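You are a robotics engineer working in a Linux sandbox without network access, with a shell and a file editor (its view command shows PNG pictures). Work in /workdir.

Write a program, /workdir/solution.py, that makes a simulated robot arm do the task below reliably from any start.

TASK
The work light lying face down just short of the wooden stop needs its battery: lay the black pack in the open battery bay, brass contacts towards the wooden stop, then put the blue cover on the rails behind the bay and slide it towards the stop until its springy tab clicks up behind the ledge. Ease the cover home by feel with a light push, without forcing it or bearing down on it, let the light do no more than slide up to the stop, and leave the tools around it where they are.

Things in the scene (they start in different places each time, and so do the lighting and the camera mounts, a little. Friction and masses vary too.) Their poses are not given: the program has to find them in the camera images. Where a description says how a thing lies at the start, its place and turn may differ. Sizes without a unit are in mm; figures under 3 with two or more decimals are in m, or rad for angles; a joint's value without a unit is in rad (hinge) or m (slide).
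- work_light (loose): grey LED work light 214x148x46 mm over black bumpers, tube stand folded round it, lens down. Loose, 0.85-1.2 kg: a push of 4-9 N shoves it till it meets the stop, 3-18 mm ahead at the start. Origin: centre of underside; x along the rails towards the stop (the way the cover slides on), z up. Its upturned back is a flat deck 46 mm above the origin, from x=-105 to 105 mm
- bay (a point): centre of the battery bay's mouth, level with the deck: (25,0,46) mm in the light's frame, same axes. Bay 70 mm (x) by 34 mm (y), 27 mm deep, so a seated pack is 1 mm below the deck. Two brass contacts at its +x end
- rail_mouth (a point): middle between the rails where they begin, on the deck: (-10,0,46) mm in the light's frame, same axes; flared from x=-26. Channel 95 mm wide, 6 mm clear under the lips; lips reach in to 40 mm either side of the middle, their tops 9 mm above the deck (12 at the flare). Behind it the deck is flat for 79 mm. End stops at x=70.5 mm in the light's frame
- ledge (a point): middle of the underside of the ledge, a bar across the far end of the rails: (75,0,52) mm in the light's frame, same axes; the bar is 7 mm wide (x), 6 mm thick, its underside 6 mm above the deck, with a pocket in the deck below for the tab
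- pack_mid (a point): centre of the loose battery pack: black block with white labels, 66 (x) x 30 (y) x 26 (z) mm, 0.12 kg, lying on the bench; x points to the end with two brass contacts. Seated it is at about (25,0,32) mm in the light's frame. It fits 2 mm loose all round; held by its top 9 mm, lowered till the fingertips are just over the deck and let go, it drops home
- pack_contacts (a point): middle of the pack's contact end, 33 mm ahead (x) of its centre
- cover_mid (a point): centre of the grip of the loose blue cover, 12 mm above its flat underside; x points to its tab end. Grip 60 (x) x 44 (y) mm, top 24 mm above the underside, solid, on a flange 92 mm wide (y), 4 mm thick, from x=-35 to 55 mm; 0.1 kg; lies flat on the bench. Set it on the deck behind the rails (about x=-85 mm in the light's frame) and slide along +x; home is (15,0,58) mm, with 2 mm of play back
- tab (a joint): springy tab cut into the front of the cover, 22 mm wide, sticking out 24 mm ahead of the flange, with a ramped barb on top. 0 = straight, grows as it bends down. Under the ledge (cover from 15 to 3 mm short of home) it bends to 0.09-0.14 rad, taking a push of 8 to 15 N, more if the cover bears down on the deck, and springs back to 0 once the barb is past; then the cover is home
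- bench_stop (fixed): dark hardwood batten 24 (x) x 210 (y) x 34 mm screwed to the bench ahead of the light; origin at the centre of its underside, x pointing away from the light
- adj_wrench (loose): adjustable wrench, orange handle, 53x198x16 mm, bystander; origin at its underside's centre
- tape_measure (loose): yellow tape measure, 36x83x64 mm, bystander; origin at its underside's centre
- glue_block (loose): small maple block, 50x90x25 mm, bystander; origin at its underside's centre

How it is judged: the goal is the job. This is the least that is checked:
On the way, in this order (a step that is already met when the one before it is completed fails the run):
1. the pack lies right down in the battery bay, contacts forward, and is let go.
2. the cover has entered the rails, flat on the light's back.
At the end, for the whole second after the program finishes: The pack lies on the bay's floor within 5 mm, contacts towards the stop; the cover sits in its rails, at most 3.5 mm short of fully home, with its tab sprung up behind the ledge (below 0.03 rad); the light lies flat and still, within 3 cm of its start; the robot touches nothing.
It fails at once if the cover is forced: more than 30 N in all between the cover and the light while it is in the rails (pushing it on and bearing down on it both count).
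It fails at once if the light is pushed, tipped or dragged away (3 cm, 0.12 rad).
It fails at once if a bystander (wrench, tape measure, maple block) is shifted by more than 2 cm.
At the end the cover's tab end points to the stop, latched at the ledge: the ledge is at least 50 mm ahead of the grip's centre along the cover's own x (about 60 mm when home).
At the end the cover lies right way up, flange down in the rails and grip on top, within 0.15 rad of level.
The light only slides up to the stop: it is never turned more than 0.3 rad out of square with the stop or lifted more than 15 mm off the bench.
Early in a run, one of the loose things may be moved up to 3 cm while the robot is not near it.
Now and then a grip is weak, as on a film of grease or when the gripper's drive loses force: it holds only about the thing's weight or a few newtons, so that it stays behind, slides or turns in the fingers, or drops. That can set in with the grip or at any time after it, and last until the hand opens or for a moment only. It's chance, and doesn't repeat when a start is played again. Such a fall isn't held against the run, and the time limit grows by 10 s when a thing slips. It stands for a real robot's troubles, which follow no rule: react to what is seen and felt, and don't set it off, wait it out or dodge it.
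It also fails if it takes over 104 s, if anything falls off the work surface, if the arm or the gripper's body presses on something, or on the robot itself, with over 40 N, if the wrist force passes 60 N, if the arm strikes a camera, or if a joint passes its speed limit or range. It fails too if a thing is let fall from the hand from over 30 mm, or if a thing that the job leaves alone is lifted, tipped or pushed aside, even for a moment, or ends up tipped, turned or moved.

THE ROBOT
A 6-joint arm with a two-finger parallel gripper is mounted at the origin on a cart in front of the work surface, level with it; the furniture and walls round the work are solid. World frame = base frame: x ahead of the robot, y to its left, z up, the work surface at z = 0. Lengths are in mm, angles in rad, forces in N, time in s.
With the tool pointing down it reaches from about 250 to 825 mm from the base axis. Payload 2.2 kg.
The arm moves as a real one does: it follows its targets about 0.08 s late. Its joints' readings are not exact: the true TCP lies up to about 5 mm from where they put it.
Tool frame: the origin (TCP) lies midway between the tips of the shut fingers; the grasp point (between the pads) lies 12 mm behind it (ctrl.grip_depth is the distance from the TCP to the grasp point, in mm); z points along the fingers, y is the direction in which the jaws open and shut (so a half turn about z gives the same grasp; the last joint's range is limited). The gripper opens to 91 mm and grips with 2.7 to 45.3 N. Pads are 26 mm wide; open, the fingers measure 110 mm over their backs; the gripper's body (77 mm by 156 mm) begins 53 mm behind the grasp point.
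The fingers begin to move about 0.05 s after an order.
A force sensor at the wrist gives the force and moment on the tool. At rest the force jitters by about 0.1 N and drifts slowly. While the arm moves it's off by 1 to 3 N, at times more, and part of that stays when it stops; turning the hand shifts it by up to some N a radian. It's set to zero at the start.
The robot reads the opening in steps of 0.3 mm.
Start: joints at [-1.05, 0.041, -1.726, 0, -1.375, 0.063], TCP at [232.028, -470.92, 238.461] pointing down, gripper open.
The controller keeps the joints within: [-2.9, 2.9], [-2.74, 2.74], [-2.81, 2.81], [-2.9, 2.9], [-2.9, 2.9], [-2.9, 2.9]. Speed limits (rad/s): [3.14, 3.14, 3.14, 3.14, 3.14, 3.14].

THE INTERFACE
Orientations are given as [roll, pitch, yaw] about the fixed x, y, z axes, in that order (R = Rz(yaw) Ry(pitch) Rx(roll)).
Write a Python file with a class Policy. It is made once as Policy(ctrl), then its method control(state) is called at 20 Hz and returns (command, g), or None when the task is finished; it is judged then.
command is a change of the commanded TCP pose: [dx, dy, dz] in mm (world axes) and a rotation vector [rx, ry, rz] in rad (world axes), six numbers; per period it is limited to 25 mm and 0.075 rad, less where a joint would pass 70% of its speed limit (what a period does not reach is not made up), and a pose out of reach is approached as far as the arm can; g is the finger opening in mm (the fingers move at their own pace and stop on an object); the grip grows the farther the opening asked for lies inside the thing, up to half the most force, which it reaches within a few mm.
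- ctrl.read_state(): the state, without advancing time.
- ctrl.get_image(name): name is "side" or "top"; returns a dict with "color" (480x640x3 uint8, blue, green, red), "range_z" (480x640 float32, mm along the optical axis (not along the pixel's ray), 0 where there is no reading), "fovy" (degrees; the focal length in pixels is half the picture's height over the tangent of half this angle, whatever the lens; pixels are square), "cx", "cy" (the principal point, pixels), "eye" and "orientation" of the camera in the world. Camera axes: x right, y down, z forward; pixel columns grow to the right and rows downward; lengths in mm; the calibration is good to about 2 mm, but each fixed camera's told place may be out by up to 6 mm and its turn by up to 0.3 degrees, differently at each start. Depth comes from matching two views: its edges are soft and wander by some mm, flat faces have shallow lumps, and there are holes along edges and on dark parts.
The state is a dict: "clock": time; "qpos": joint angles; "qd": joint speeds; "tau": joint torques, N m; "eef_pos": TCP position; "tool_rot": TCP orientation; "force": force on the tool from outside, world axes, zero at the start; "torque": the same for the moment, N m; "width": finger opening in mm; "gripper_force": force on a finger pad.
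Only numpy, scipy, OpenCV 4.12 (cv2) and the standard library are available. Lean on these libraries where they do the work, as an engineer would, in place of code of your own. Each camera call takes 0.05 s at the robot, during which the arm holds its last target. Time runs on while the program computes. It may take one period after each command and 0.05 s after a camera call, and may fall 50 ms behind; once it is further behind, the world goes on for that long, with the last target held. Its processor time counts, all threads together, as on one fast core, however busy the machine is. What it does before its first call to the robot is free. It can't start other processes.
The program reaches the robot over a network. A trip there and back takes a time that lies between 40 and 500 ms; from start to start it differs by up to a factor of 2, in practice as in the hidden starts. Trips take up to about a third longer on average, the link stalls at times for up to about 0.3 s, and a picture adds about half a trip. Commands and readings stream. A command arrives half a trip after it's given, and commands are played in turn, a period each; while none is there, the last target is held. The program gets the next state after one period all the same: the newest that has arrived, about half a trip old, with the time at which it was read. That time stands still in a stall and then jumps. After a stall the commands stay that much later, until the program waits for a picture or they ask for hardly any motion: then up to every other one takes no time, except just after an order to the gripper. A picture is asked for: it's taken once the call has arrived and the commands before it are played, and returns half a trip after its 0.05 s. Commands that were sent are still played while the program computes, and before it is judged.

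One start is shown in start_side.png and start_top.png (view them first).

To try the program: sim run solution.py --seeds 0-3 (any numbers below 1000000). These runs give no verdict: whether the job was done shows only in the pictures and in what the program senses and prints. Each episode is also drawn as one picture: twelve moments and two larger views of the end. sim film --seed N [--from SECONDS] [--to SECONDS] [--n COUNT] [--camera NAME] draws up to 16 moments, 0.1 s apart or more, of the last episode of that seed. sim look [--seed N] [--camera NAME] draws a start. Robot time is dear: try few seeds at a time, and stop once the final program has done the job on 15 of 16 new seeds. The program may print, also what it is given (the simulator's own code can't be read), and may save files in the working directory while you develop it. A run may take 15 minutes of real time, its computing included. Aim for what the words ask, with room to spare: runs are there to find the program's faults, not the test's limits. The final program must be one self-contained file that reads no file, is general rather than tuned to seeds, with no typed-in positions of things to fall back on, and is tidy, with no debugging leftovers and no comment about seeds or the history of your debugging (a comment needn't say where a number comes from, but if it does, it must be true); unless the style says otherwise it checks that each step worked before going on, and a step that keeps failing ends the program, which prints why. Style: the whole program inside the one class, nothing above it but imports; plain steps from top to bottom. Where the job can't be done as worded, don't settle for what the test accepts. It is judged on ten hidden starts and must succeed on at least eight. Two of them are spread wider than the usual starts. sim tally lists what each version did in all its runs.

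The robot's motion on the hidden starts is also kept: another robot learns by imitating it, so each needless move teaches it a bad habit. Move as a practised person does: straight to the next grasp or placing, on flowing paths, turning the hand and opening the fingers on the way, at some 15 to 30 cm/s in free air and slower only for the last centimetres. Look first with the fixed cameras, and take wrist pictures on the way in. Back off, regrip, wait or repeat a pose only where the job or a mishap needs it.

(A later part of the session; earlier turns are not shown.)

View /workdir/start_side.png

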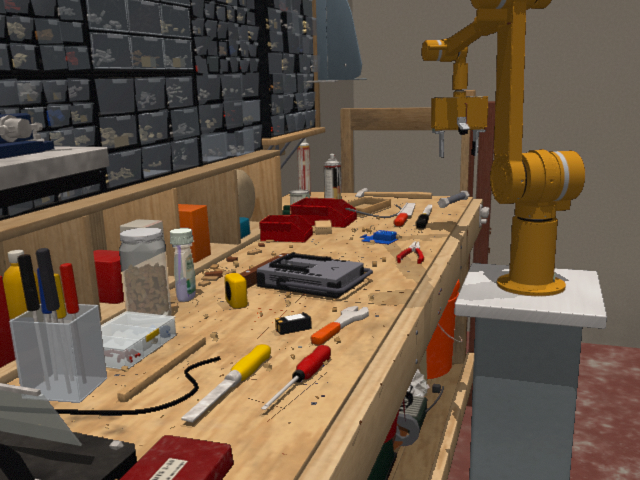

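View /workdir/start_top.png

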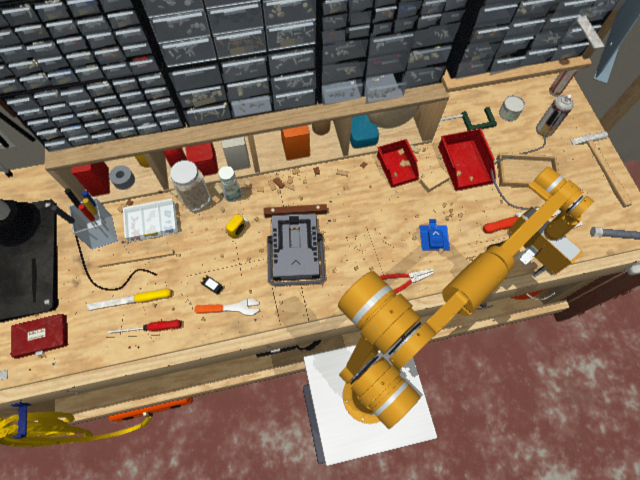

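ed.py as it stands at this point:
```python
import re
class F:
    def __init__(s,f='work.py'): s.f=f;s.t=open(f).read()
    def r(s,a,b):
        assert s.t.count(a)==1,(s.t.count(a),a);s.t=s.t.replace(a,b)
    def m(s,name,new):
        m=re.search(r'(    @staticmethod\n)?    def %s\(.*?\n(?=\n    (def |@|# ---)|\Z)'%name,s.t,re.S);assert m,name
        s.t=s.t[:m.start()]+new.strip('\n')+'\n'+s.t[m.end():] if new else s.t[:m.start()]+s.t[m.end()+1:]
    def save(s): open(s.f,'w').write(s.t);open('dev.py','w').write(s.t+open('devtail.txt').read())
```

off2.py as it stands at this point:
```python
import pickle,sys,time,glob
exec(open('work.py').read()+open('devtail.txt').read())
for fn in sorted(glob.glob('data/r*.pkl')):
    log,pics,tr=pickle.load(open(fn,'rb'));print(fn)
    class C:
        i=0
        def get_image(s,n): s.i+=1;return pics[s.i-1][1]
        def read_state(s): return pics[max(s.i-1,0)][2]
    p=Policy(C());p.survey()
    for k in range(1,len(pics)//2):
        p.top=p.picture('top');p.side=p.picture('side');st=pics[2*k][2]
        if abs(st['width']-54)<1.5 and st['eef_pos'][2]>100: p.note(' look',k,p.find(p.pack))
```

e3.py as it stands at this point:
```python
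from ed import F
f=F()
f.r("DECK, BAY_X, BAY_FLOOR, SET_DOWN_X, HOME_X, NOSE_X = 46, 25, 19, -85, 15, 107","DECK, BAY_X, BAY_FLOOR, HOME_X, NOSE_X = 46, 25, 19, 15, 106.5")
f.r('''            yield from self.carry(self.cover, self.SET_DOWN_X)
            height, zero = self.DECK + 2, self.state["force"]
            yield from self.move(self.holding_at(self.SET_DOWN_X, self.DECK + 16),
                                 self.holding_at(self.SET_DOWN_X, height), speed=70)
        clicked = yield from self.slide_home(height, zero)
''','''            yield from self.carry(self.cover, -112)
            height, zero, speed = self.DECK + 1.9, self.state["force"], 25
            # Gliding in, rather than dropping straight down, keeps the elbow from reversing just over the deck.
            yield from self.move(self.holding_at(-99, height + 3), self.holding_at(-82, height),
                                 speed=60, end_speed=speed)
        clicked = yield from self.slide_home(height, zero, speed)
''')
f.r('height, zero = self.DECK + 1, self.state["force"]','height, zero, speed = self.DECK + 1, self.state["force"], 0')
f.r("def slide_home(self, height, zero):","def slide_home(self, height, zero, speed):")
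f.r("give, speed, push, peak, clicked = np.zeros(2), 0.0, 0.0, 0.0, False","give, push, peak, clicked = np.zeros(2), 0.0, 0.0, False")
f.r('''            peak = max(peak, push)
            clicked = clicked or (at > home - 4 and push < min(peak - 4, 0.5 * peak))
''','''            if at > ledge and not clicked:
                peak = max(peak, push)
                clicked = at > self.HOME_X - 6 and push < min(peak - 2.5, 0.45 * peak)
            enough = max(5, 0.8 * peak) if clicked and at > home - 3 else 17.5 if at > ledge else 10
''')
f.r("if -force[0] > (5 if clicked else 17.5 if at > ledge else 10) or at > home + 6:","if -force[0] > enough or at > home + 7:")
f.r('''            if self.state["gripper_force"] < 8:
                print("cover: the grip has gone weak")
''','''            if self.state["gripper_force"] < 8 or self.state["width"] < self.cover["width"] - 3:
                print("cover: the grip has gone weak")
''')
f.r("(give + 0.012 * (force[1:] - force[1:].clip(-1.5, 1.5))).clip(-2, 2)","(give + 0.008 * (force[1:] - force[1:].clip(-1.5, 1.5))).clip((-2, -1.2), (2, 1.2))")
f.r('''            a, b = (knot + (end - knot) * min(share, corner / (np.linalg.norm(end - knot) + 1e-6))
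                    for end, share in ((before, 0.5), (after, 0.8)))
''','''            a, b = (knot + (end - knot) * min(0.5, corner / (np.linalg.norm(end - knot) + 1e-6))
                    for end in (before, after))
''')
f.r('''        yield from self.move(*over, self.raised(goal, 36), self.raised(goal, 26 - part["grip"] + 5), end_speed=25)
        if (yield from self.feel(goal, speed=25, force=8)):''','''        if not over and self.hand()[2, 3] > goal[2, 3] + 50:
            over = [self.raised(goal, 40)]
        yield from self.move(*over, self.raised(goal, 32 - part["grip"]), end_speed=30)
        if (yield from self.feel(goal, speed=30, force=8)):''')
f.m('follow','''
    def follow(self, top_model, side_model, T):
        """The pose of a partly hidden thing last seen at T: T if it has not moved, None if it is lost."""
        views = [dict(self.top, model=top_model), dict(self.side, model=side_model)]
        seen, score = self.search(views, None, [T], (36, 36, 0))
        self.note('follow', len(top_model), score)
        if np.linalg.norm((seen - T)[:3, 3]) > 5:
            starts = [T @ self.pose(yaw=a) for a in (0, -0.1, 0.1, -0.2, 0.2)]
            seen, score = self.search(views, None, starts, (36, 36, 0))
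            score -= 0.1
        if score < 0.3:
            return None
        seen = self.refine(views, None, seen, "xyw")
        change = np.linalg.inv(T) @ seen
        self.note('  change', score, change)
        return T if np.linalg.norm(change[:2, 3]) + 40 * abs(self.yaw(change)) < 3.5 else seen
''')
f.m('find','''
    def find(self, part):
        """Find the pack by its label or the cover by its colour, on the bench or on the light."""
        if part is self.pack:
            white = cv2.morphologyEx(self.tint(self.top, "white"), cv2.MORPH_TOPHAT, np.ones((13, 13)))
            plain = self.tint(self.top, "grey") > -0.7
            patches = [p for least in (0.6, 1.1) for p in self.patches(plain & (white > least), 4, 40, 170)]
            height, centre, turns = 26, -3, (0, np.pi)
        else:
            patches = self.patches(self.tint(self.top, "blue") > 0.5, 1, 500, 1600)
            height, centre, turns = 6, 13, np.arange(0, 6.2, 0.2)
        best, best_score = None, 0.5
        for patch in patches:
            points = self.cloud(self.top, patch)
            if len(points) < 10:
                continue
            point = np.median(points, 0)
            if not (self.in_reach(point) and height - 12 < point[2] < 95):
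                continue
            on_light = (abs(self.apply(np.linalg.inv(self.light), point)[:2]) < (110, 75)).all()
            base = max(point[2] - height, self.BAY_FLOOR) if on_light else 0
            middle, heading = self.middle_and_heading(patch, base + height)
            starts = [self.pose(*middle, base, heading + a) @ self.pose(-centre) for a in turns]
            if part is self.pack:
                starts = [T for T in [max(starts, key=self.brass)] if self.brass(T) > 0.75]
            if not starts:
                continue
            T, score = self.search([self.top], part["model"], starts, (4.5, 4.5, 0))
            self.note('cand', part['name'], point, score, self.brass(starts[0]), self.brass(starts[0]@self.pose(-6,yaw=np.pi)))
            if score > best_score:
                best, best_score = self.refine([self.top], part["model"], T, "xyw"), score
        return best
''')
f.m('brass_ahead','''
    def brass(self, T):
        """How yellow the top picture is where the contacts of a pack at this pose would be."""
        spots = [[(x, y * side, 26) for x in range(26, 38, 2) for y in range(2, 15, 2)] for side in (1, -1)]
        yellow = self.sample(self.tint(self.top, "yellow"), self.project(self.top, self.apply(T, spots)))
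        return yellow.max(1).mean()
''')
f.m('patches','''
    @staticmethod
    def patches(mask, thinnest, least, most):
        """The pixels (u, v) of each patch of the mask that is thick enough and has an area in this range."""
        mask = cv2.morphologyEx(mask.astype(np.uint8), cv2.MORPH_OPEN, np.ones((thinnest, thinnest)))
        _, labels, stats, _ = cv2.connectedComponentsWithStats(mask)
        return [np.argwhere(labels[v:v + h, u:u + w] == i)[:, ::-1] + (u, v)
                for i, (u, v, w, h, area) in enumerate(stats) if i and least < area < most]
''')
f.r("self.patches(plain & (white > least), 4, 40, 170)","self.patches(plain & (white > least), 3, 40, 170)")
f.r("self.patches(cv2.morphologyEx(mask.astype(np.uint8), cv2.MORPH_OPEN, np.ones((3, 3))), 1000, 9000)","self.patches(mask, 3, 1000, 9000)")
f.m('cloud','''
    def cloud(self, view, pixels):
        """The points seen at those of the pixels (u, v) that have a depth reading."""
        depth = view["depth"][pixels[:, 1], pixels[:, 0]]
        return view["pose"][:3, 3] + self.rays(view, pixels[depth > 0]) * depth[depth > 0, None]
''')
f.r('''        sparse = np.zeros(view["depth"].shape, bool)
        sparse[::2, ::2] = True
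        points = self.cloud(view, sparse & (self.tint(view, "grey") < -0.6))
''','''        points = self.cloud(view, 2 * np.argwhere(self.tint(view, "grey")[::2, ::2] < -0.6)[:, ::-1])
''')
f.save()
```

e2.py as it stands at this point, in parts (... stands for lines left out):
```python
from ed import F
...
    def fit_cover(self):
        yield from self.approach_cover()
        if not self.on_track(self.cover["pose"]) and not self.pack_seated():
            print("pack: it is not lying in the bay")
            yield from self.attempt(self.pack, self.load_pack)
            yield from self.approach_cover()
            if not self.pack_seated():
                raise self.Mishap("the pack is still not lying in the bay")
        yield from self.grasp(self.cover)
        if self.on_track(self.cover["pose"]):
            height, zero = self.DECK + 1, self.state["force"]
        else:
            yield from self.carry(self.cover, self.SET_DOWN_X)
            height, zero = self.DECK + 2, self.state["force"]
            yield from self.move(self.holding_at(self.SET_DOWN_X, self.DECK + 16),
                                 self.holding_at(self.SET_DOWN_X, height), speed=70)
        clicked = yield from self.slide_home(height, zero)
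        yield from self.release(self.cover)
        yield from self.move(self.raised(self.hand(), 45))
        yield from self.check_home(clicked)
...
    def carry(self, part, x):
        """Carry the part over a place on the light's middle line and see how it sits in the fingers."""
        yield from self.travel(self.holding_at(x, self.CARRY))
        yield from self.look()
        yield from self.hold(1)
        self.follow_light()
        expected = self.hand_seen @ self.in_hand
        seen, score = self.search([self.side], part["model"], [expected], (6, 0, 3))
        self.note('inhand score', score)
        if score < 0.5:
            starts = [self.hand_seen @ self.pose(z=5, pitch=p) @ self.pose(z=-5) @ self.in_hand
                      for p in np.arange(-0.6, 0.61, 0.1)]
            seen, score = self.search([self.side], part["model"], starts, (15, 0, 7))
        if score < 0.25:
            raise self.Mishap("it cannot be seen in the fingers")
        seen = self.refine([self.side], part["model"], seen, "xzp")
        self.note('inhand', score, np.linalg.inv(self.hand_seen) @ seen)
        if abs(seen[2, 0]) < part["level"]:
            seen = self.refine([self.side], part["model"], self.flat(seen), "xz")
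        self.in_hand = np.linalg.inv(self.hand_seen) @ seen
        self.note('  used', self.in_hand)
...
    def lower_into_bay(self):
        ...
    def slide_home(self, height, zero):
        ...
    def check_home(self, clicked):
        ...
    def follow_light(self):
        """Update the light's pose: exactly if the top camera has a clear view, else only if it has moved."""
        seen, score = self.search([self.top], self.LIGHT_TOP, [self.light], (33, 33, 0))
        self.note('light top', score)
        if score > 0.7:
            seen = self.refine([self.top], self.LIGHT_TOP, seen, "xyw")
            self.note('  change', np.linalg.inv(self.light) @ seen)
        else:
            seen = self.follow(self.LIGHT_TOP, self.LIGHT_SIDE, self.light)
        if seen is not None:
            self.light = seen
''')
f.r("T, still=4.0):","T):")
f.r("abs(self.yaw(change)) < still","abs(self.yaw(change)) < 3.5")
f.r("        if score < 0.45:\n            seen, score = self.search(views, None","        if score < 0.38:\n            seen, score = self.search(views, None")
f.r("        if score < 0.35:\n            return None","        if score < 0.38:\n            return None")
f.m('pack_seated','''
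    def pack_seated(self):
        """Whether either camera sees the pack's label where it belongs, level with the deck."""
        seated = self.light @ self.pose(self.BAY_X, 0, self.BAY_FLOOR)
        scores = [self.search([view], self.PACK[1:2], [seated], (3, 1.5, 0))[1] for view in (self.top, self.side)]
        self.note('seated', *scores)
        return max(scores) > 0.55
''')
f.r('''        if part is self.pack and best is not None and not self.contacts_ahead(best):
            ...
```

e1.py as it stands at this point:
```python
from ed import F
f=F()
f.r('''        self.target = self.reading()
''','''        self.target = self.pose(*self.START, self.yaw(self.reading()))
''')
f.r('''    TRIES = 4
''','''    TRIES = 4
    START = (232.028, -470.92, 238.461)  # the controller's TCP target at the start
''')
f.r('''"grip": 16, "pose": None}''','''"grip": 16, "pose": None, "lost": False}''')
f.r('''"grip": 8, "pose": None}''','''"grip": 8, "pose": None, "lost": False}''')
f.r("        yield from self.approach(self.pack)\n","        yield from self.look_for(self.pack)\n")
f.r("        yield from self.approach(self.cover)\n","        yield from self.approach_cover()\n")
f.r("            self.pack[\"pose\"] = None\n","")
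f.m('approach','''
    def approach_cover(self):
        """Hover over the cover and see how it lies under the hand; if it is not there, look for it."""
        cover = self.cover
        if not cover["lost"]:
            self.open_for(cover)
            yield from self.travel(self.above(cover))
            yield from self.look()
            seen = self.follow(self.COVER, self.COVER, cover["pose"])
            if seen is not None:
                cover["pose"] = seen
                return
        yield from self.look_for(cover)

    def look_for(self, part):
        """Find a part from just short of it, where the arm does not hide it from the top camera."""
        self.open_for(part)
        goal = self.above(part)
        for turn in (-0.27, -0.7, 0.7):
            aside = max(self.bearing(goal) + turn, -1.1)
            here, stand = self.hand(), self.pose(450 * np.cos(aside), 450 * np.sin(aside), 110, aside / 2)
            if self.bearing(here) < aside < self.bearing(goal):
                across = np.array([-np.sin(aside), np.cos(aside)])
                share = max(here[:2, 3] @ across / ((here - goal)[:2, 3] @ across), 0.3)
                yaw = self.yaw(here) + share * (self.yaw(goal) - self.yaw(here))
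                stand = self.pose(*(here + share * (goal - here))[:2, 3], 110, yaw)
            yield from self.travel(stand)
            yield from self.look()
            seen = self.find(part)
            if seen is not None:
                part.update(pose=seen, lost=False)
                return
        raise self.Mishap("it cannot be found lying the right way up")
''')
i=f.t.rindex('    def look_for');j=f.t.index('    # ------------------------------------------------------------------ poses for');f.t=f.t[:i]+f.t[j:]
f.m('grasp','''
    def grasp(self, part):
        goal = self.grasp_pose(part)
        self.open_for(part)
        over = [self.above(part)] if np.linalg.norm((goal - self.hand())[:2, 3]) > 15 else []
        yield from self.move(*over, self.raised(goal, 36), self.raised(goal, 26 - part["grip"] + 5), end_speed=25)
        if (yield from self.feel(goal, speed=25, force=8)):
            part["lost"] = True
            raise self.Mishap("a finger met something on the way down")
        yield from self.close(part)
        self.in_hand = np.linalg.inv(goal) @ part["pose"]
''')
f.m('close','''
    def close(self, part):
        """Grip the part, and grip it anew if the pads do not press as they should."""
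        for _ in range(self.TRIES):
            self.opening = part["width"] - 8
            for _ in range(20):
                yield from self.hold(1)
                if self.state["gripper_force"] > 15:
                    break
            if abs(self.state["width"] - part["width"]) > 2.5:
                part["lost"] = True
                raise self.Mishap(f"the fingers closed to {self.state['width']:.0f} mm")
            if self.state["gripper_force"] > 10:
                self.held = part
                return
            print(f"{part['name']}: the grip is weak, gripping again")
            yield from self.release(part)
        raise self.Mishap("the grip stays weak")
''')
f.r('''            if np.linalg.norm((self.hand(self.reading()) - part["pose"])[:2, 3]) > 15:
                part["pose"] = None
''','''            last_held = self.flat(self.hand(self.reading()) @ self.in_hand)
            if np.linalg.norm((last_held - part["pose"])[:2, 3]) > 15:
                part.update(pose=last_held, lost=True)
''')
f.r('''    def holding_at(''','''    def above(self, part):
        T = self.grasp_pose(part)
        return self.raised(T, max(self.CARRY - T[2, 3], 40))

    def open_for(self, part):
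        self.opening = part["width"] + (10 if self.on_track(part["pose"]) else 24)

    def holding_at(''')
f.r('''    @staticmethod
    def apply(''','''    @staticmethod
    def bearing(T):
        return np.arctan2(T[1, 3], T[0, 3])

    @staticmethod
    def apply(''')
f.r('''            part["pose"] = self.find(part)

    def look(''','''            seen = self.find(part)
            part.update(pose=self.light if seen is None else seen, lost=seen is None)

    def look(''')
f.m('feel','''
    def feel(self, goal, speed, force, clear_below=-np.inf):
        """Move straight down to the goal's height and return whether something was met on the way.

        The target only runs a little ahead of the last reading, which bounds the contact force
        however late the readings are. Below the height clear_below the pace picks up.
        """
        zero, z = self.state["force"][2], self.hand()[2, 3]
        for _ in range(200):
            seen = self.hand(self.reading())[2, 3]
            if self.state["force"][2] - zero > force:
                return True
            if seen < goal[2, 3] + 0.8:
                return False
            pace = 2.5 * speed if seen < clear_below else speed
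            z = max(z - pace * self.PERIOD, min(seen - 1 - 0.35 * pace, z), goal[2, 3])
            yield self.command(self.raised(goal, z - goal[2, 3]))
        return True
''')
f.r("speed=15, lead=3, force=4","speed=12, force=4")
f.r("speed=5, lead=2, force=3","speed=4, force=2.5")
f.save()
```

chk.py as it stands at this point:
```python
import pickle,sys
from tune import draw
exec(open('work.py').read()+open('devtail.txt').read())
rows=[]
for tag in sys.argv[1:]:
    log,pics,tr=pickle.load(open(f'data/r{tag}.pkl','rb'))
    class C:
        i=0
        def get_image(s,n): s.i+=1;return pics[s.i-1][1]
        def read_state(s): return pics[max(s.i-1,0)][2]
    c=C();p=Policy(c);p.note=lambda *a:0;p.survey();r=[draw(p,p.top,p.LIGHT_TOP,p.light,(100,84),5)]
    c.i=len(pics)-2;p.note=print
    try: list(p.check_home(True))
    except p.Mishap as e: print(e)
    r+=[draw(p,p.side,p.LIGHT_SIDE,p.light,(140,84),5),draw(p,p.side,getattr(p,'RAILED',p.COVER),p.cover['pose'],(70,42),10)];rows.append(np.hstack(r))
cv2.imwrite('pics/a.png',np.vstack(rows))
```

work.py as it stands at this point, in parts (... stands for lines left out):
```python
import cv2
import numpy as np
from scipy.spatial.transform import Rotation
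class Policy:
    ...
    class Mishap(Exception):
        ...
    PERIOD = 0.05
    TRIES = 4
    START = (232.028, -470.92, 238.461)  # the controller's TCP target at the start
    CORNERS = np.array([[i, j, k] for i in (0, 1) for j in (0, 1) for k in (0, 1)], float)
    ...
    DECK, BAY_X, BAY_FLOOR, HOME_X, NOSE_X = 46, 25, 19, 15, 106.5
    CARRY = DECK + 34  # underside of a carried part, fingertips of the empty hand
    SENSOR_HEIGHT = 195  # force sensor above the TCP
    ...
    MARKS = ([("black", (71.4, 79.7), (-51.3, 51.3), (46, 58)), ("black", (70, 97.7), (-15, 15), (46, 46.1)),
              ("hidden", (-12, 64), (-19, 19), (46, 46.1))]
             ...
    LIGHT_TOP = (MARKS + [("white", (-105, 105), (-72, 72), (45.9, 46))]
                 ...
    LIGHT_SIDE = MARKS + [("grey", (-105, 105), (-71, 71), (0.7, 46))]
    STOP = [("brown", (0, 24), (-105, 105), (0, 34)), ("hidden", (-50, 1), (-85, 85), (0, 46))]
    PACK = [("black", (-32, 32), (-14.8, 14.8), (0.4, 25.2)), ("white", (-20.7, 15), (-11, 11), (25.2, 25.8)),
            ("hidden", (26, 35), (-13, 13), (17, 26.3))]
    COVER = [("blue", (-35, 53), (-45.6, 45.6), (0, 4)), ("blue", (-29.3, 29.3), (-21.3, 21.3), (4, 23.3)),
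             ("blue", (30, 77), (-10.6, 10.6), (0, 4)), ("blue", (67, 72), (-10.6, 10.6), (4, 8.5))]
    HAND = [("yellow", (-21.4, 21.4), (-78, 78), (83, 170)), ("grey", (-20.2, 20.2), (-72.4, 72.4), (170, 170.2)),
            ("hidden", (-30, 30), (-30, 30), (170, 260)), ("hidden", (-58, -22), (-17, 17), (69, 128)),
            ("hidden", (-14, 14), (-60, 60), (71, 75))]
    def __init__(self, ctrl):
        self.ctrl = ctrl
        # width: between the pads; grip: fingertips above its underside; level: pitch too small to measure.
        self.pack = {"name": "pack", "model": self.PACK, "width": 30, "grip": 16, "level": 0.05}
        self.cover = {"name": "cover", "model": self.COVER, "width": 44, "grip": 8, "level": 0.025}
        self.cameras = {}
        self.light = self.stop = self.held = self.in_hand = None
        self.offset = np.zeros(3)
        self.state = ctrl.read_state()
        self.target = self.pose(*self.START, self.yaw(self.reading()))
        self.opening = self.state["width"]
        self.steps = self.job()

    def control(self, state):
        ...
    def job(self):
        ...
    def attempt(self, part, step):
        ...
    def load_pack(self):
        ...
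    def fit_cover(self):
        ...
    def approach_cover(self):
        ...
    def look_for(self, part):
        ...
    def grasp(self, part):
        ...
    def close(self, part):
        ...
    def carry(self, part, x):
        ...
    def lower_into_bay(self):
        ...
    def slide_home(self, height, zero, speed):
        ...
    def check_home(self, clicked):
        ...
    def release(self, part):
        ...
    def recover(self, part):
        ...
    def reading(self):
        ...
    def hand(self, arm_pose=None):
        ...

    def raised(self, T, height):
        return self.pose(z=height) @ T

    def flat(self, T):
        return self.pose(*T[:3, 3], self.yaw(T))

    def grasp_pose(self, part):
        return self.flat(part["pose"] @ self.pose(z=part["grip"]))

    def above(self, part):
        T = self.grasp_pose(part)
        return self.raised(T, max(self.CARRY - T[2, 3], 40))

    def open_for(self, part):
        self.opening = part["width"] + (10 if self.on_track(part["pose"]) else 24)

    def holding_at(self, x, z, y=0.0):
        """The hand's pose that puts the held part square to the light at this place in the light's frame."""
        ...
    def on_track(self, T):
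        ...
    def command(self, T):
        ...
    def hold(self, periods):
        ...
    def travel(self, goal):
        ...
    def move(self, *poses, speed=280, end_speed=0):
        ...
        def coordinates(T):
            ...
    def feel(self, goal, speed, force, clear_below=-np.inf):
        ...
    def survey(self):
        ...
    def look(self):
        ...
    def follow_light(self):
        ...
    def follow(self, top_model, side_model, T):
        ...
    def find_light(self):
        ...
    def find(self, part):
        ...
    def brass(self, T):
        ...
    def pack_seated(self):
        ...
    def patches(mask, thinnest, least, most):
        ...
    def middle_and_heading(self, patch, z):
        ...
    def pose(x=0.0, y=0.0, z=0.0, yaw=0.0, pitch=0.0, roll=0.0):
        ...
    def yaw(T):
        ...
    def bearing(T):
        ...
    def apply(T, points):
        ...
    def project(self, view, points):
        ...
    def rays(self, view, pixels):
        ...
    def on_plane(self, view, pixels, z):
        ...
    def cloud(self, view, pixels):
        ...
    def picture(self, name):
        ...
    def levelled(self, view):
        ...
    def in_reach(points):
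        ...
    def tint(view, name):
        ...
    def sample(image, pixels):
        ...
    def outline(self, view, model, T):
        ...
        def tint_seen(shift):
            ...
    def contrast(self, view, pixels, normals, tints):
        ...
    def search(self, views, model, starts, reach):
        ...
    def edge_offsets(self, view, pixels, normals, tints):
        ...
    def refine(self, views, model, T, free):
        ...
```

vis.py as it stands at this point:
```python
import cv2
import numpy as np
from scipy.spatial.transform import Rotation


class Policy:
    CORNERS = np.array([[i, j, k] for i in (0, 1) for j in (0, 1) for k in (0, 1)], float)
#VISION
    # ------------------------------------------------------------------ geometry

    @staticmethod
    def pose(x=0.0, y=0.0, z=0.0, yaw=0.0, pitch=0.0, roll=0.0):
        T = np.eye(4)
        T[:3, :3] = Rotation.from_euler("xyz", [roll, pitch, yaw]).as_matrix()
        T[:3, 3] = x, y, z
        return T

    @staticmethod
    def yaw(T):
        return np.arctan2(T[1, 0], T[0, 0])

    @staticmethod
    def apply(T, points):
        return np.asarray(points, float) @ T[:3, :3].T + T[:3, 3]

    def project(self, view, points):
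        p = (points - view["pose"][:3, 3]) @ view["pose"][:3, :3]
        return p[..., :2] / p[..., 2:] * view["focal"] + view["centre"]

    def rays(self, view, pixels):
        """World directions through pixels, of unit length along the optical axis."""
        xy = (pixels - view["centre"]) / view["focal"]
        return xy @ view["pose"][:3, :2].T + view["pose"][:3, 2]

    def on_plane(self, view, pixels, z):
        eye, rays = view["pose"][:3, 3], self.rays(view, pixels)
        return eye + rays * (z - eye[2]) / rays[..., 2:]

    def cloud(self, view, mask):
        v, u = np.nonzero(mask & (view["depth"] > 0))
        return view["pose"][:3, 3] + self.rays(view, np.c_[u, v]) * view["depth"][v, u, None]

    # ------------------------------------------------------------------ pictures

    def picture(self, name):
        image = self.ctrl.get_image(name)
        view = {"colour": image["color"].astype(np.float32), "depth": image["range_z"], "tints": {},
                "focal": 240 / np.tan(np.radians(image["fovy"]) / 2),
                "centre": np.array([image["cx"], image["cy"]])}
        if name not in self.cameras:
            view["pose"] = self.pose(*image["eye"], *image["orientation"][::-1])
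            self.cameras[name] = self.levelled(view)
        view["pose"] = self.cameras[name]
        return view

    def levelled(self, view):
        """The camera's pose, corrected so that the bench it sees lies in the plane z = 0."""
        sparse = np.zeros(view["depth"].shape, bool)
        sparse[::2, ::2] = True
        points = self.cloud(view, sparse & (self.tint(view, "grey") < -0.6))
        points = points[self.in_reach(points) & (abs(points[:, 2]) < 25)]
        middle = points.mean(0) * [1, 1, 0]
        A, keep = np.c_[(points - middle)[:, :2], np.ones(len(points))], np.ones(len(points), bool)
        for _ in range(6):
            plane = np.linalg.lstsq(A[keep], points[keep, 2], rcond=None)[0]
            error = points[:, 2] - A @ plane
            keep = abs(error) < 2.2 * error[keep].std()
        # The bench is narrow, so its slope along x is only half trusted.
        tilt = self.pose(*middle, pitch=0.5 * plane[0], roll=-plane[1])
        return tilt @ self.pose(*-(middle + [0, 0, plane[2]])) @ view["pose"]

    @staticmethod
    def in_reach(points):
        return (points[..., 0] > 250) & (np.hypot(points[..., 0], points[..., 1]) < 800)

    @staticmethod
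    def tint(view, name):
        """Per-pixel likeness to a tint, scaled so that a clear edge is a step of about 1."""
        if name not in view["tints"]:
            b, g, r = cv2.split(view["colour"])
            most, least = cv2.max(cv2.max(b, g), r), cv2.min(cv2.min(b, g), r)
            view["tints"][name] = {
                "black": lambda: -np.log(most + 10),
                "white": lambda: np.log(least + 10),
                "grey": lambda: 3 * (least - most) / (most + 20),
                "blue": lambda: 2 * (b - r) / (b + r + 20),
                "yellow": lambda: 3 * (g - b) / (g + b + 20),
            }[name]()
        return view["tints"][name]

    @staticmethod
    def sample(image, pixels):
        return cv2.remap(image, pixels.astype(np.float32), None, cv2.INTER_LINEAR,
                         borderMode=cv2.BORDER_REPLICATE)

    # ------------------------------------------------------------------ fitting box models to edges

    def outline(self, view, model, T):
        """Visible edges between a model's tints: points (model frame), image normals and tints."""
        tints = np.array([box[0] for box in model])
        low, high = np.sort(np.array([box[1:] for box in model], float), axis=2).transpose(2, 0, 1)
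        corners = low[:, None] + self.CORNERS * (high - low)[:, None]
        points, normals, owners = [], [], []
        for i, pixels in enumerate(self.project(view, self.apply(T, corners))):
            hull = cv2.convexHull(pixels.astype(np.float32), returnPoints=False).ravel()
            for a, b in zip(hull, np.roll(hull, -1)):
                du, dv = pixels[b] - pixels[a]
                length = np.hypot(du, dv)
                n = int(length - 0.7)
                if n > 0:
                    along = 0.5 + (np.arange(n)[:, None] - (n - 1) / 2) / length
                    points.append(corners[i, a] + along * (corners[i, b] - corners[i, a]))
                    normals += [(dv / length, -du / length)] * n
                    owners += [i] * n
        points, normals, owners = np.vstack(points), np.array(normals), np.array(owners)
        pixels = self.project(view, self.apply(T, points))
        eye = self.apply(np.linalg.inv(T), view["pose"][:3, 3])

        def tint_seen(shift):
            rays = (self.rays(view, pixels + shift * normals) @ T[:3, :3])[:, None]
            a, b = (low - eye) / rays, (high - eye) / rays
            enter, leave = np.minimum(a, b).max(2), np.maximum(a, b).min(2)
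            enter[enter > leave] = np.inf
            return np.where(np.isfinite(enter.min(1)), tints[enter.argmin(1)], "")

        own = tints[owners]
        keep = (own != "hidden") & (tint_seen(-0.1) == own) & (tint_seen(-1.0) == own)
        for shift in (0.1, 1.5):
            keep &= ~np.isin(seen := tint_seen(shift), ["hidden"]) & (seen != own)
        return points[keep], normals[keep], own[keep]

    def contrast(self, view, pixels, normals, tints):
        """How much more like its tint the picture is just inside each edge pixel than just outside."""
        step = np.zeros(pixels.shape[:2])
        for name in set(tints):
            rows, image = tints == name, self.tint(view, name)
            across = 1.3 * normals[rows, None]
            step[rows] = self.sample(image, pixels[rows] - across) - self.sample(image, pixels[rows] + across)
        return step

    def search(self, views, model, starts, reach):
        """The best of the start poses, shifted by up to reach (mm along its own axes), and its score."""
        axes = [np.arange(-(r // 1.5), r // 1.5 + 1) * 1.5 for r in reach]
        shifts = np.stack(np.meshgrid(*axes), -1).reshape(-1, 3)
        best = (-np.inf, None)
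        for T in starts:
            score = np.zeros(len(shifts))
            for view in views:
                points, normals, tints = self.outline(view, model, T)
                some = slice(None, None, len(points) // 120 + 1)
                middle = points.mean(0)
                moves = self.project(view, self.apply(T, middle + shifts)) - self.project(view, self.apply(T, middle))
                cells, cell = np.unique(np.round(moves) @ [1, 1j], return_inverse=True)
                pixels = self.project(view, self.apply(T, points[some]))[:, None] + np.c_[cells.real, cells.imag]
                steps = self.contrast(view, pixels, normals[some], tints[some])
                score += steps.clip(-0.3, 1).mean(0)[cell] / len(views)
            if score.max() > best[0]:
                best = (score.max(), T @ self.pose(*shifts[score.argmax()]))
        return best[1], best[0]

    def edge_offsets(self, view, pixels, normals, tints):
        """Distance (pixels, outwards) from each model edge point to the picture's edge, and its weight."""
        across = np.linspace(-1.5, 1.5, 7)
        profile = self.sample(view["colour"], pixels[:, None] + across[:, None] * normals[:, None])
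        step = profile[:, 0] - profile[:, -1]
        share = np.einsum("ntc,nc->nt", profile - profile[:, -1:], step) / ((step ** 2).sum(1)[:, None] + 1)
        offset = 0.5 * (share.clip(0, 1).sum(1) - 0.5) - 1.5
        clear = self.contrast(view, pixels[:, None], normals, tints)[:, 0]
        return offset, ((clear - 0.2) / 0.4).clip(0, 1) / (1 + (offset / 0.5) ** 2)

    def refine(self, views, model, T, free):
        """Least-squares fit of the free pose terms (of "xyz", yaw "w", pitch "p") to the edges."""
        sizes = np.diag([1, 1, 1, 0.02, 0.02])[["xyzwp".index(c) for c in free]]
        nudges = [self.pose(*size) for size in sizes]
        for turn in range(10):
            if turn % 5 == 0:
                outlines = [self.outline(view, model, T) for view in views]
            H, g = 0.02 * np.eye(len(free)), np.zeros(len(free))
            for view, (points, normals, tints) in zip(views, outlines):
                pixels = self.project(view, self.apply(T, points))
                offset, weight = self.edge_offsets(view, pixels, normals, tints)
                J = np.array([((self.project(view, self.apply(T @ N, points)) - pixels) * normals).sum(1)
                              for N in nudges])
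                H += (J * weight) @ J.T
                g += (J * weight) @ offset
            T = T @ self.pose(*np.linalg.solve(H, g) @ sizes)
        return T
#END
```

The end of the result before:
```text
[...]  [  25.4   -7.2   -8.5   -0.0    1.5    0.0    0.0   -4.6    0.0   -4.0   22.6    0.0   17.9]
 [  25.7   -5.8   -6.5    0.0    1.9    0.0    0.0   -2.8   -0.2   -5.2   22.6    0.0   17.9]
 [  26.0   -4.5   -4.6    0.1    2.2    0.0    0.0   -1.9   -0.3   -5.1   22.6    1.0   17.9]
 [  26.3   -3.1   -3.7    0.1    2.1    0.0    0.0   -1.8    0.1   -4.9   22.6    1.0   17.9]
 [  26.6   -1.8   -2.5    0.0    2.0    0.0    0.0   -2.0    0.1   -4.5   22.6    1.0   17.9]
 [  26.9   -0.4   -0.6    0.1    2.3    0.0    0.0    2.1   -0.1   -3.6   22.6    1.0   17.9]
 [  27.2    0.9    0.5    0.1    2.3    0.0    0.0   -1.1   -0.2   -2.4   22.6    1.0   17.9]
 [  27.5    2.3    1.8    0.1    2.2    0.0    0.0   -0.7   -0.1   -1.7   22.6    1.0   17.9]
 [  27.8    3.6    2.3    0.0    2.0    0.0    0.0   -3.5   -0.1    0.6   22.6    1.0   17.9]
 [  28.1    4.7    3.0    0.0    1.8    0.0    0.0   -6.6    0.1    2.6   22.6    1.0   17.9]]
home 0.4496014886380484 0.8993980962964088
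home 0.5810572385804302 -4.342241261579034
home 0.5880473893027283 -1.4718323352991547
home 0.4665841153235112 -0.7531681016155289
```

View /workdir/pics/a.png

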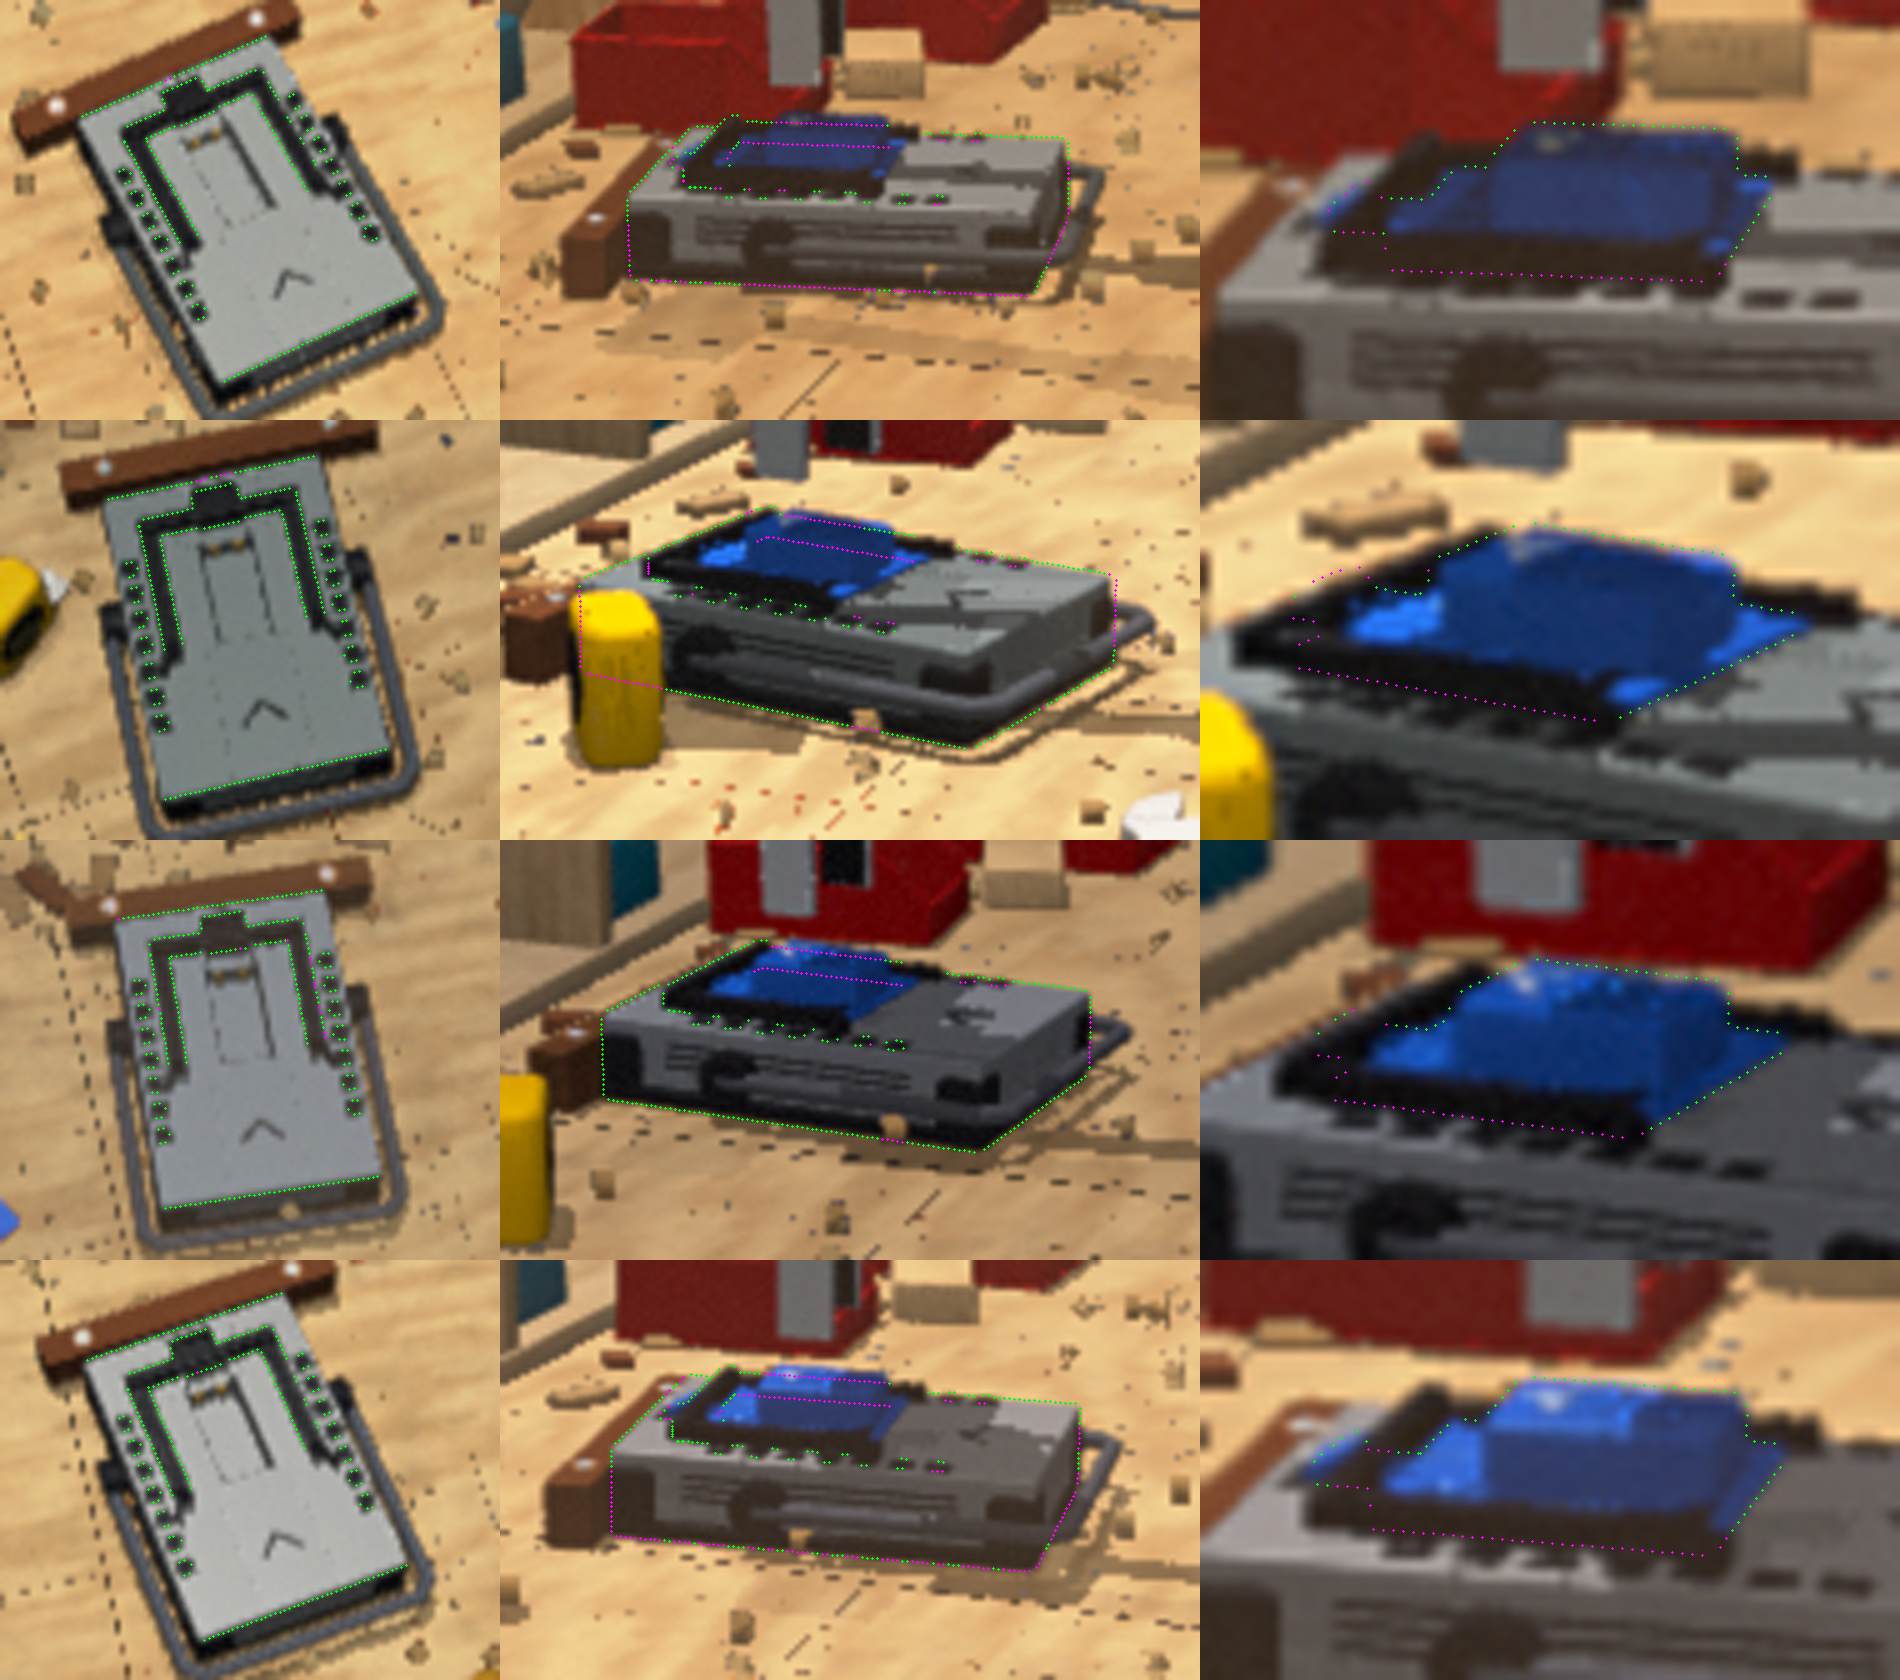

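```bash
cd /workdir; cat > e5.py <<'E'
from ed import F
f=F()
f.r("self.carry(self.cover, -112)","self.carry(self.cover, -104)")
f.r("self.holding_at(-99, height + 3), self.holding_at(-82, height)","self.holding_at(-93, height + 2.5), self.holding_at(-80, height)")
f.r("clicked = yield from self.slide_home","felt_home = yield from self.slide_home")
f.r("self.check_home(clicked)","self.check_home(felt_home)")
f.r('''        yield from self.look_for(self.pack)
''','''        yield from self.look_for(self.pack)
        if self.pack_seated():
            return
''')
f.m('slide_home','''
    def slide_home(self, height, zero, speed):
        """Slide the cover along the rails just clear of the deck; return whether it was felt to reach home.

        Once the tab meets the ledge the cover creeps, taking the light along to the stop, until the
        push has eased off with the click and firms up again against the end stops.
        """
        axes, to_light = self.light[:3, :3], np.linalg.inv(self.light)
        home = self.HOME_X + max((to_light @ self.stop)[0, 3] - self.NOSE_X, 0)
        ledge = self.HOME_X - 17
        x = (to_light @ self.hand() @ self.in_hand)[0, 3]
        give, push, peak, clicked = np.zeros(2), 0.0, 0.0, False
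        for _ in range(400):
            at = (to_light @ self.hand(self.reading()) @ self.in_hand)[0, 3]
            force = (self.state["force"] - zero) @ axes
            push = (push - force[0]) / 2
            if at > ledge and not clicked:
                peak = max(peak, push)
                clicked = at > self.HOME_X - 6 and push < min(peak - 2.5, 0.45 * peak)
            self.trace.append((self.state['clock'], x - home, at - home, *((to_light @ self.hand(self.reading()) @ self.in_hand)[1:3, 3] - [0, self.DECK]), *give, *force, self.state['gripper_force'], clicked, home))
            enough = np.clip(0.8 * peak, 5, 10) if clicked and at > home - 3 else 14 if at > ledge else 8
            if -force[0] > enough or abs(force).sum() > 21:
                self.note('slide', home - 15, at - home, peak, clicked, force)
                return at > home - 4
            if self.state["gripper_force"] < 8 or self.state["width"] < self.cover["width"] - 3 or at > home + 12:
                print("cover: it is slipping in the fingers")
                return False
            # Give way to the rails and the deck, but not to the ledge, which presses the tab down.
            pressure = force[1:] - force[1:].clip((-1.5, -1.5 if at < ledge else -np.inf), 1.5)
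            give = (give + 0.008 * pressure).clip((-2, -1.2), (2, 1.2))
            creep = 8 if x < home - 10 else 4.5
            speed = min(speed + 4, np.clip(1.8 * (ledge - x), creep, 35))
            x = min(x + speed * self.PERIOD, max(at + 8 + 0.25 * speed, x))
            yield self.command(self.holding_at(x, height + give[1], give[0]))
        return False
''')
f.m('check_home','''
    def check_home(self, felt_home):
        """See how far the light has slid and where the cover stands on it."""
        yield from self.look()
        views = [dict(self.top, model=self.LIGHT_TOP), dict(self.side, model=self.LIGHT_SIDE)]
        light, _ = self.search(views, None, [self.light @ self.pose(12)], (18, 6, 0))
        self.note('light slid', np.linalg.inv(self.light) @ self.refine(views, None, light, "xyw"))
        self.light = self.refine(views, None, light, "xyw")
        views, home = [self.top, self.side], self.light @ self.pose(self.HOME_X, 0, self.DECK)
        seen, score = self.search(views, self.RAILED, [home @ self.pose(-51)], (57, 0, 0))
        self.cover.update(pose=self.refine(views, self.RAILED, seen, "x"), lost=score < 0.25)
        short = -(np.linalg.inv(home) @ self.cover["pose"])[0, 3]
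        self.note('home', score, short)
        if self.cover["lost"]:
            raise self.Mishap("it is not seen in the rails")
        if short > 2.5:
            raise self.Mishap(f"it is {short:.1f} mm short of home")
        if not felt_home:
            raise self.Mishap("it was not felt to reach the end stops")
''')
f.r('''    HAND = [''','''    RAILED = (COVER[:2] + [("hidden", (45, 80), (-52, 52), (0, 12))]
              + [("hidden", (-34, 80), (39 * s, 52 * s), (0, 9)) for s in (1, -1)])
    HAND = [''')
f.r("if score > 0.7:","if score > 0.85 * self.clear_score:")
f.r('''        if score < 0.45:
            raise self.Mishap("the work light's rails are not seen")
''','''        if score < 0.35:
            raise self.Mishap("the work light's rails are not seen")
        self.clear_score = score
''')
f.r("self.light = self.stop = self.held = self.in_hand = None","self.top = self.side = self.light = self.clear_score = self.stop = None\n        self.held = self.in_hand = self.hand_seen = None")
f.r('''        if score < 0.25:
            raise self.Mishap("the wooden''','''        if score < 0.15:
            raise self.Mishap("the wooden''')
f.r('''        if score < 0.3:
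            raise self.Mishap("the hand''','''        if score < 0.25:
            raise self.Mishap("the hand''')
f.m('find','''
    def find(self, part):
        """Find the pack by its label or the cover by its colour; None if it is not seen."""
        if part is self.pack:
            bright = self.top["colour"][..., 1] * (self.tint(self.top, "grey") > -0.6)
            patches = [patch for level in (75, 120, 175) for patch in self.patches(bright > level, 3, 35, 170)]
            height, centre, turns = 26, -3, (0, np.pi)
        else:
            patches = self.patches(self.tint(self.top, "blue") > 0.5, 1, 450, 1600)
            height, centre, turns = 6, 13, np.arange(0, 6.2, 0.2)
        best, best_score = None, 0.4
        for patch in patches:
            points = self.cloud(self.top, patch)
            if len(points) < 10:
                continue
            point = np.median(points, 0)
            if not (self.in_reach(point) and height - 14 < point[2] < 95):
                continue
            base = point[2] - height if point[2] > height + 10 else 0
            middle, heading = self.middle_and_heading(patch, base + height)
            starts = [self.pose(*middle, base, heading + a) @ self.pose(-centre) for a in turns]
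            if part is self.pack:
                starts = [max(starts, key=self.brass)]
                if self.brass(starts[0]) < 0.72:
                    continue
            T, score = self.search([self.top], part["model"], starts, (4.5, 4.5, 0))
            self.note('cand', part['name'], point, score, self.brass(starts[0]))
            if score > best_score:
                best, best_score = T, score
        if best is None:
            return None
        if best[2, 3] == 0:
            return self.refine([self.top], part["model"], best, "xyw")
        return self.fallen_pose(part, best)

    def fallen_pose(self, part, T):
        """The pose of a part that has come to rest on the light, perhaps tilted, given a level guess."""
        views, pivot = [self.top, self.side], self.pose(z=part["grip"])
        starts = [T @ pivot @ self.pose(pitch=p, roll=r) @ np.linalg.inv(pivot)
                  for p in (0, -0.2, 0.2, -0.45, 0.45) for r in (0, -0.25, 0.25)]
        T, _ = self.search(views, part["model"], starts, (9, 6, 9))
        T = self.refine(views, part["model"], T, "xyzwpr")
        self.note('fallen', np.linalg.inv(self.light) @ T)
        if part is self.cover and self.on_track(T):
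            x = (np.linalg.inv(self.light) @ T)[0, 3]
            return self.light @ self.pose(x, 0, self.DECK)
        return self.flat(T) if T[2, 2] > np.cos(0.08) else T
''')
f.r('''(of "xyz", yaw "w", pitch "p")''','''(of "xyz", yaw "w", pitch "p", roll "r")''')
f.r('''np.diag([1, 1, 1, 0.02, 0.02])[["xyzwp"''','''np.diag([1, 1, 1, 0.02, 0.02, 0.02])[["xyzwpr"''')
f.m('grasp_pose','''
    def grasp_pose(self, part):
        T = part["pose"] @ self.pose(z=part["grip"])
        if part is self.pack and self.over_light(T):
            return self.raised(self.flat(T), max(self.DECK + 2.5 - T[2, 3], 0))
        return T
''')
f.m('on_track','''
    def over_light(self, T):
        return (abs((np.linalg.inv(self.light) @ T)[:2, 3]) < (107, 74)).all()

    def on_track(self, T):
        """Whether a cover at this pose lies on the deck with its flange between the rails."""
        local = np.linalg.inv(self.light) @ T
        x, y, z = local[:3, 3]
        return -78 < x < 22 and abs(y) < 5 and abs(z - self.DECK) < 4.5 and abs(self.yaw(local)) < 0.1
''')
f.r('''        self.opening = part["width"] + (10 if self.on_track(part["pose"]) else 24)''','''        self.opening = part["width"] + (10 if part is self.cover and self.on_track(part["pose"]) else 24)''')
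f.r('''        if not cover["lost"]:
            self.open_for''','''        if not cover["lost"] and cover["pose"][2, 3] == 0:
            self.open_for''')
f.save()
E
python3 e5.py; python3 chk.py $(ls data/r*.pkl | sed 's/[^0-9]//g' | grep -v 75826) | grep -E "^home|it " ;  python3 off2.py | grep -E "look"
```

```text
home 0.7849278362618155 -1.561324181382247
home 0.8192868014940848 -2.051438868324908
home 0.8747709890171111 -2.370496251177997
home 0.8455547220408917 -0.02459594867184478
home 0.7469523691318252 -1.6414824137675623
home 0.6407632931596354 -1.4975924033907404
home 0.7809011808923773 -0.4123682327087863
home 0.6598765689733566 1.0369921388116836
home 0.6802361224954192 -1.1151908680648148
0.1  look 1 [415.48 327.01   0.     0.     0.     4.96]
0.1  look 5 None
0.2  look 1 [ 398.49 -323.6     0.      0.      0.     12.2 ]
0.2  look 2 [ 398.5  -323.67    0.      0.      0.     12.94]
0.2  look 3 [ 377.24 -323.03    0.      0.      0.     15.47]
0.2  look 4 [ 377.04 -322.76    0.      0.      0.     14.49]
0.2  look 8 None
0.2  look 1 [441.45 326.14   0.     0.     0.   -39.45]
0.2  look 5 None
0.1  look 1 [ 429.68 -298.94    0.      0.      0.    -44.13]
0.1  look 5 None
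0.1  look 1 [ 485.45 -204.5     0.      0.      0.     -3.65]
0.1  look 1 [ 402.7  -316.31    0.      0.      0.     28.18]
0.1  look 5 None
0.1  look 1 [ 440.54 -204.31    0.      0.      0.    -39.66]
0.1  look 5 None
0.2  look 1 [ 451.35 -331.36    0.      0.      0.    -51.91]
0.2  look 5 [634.37  22.63  14.85   1.01 -55.59  19.27]
0.3  look 1 [ 392.   -325.66    0.      0.      0.    -65.44]
0.3  look 5 [599.29  91.91  36.04 -33.66  46.64  -1.82]
```

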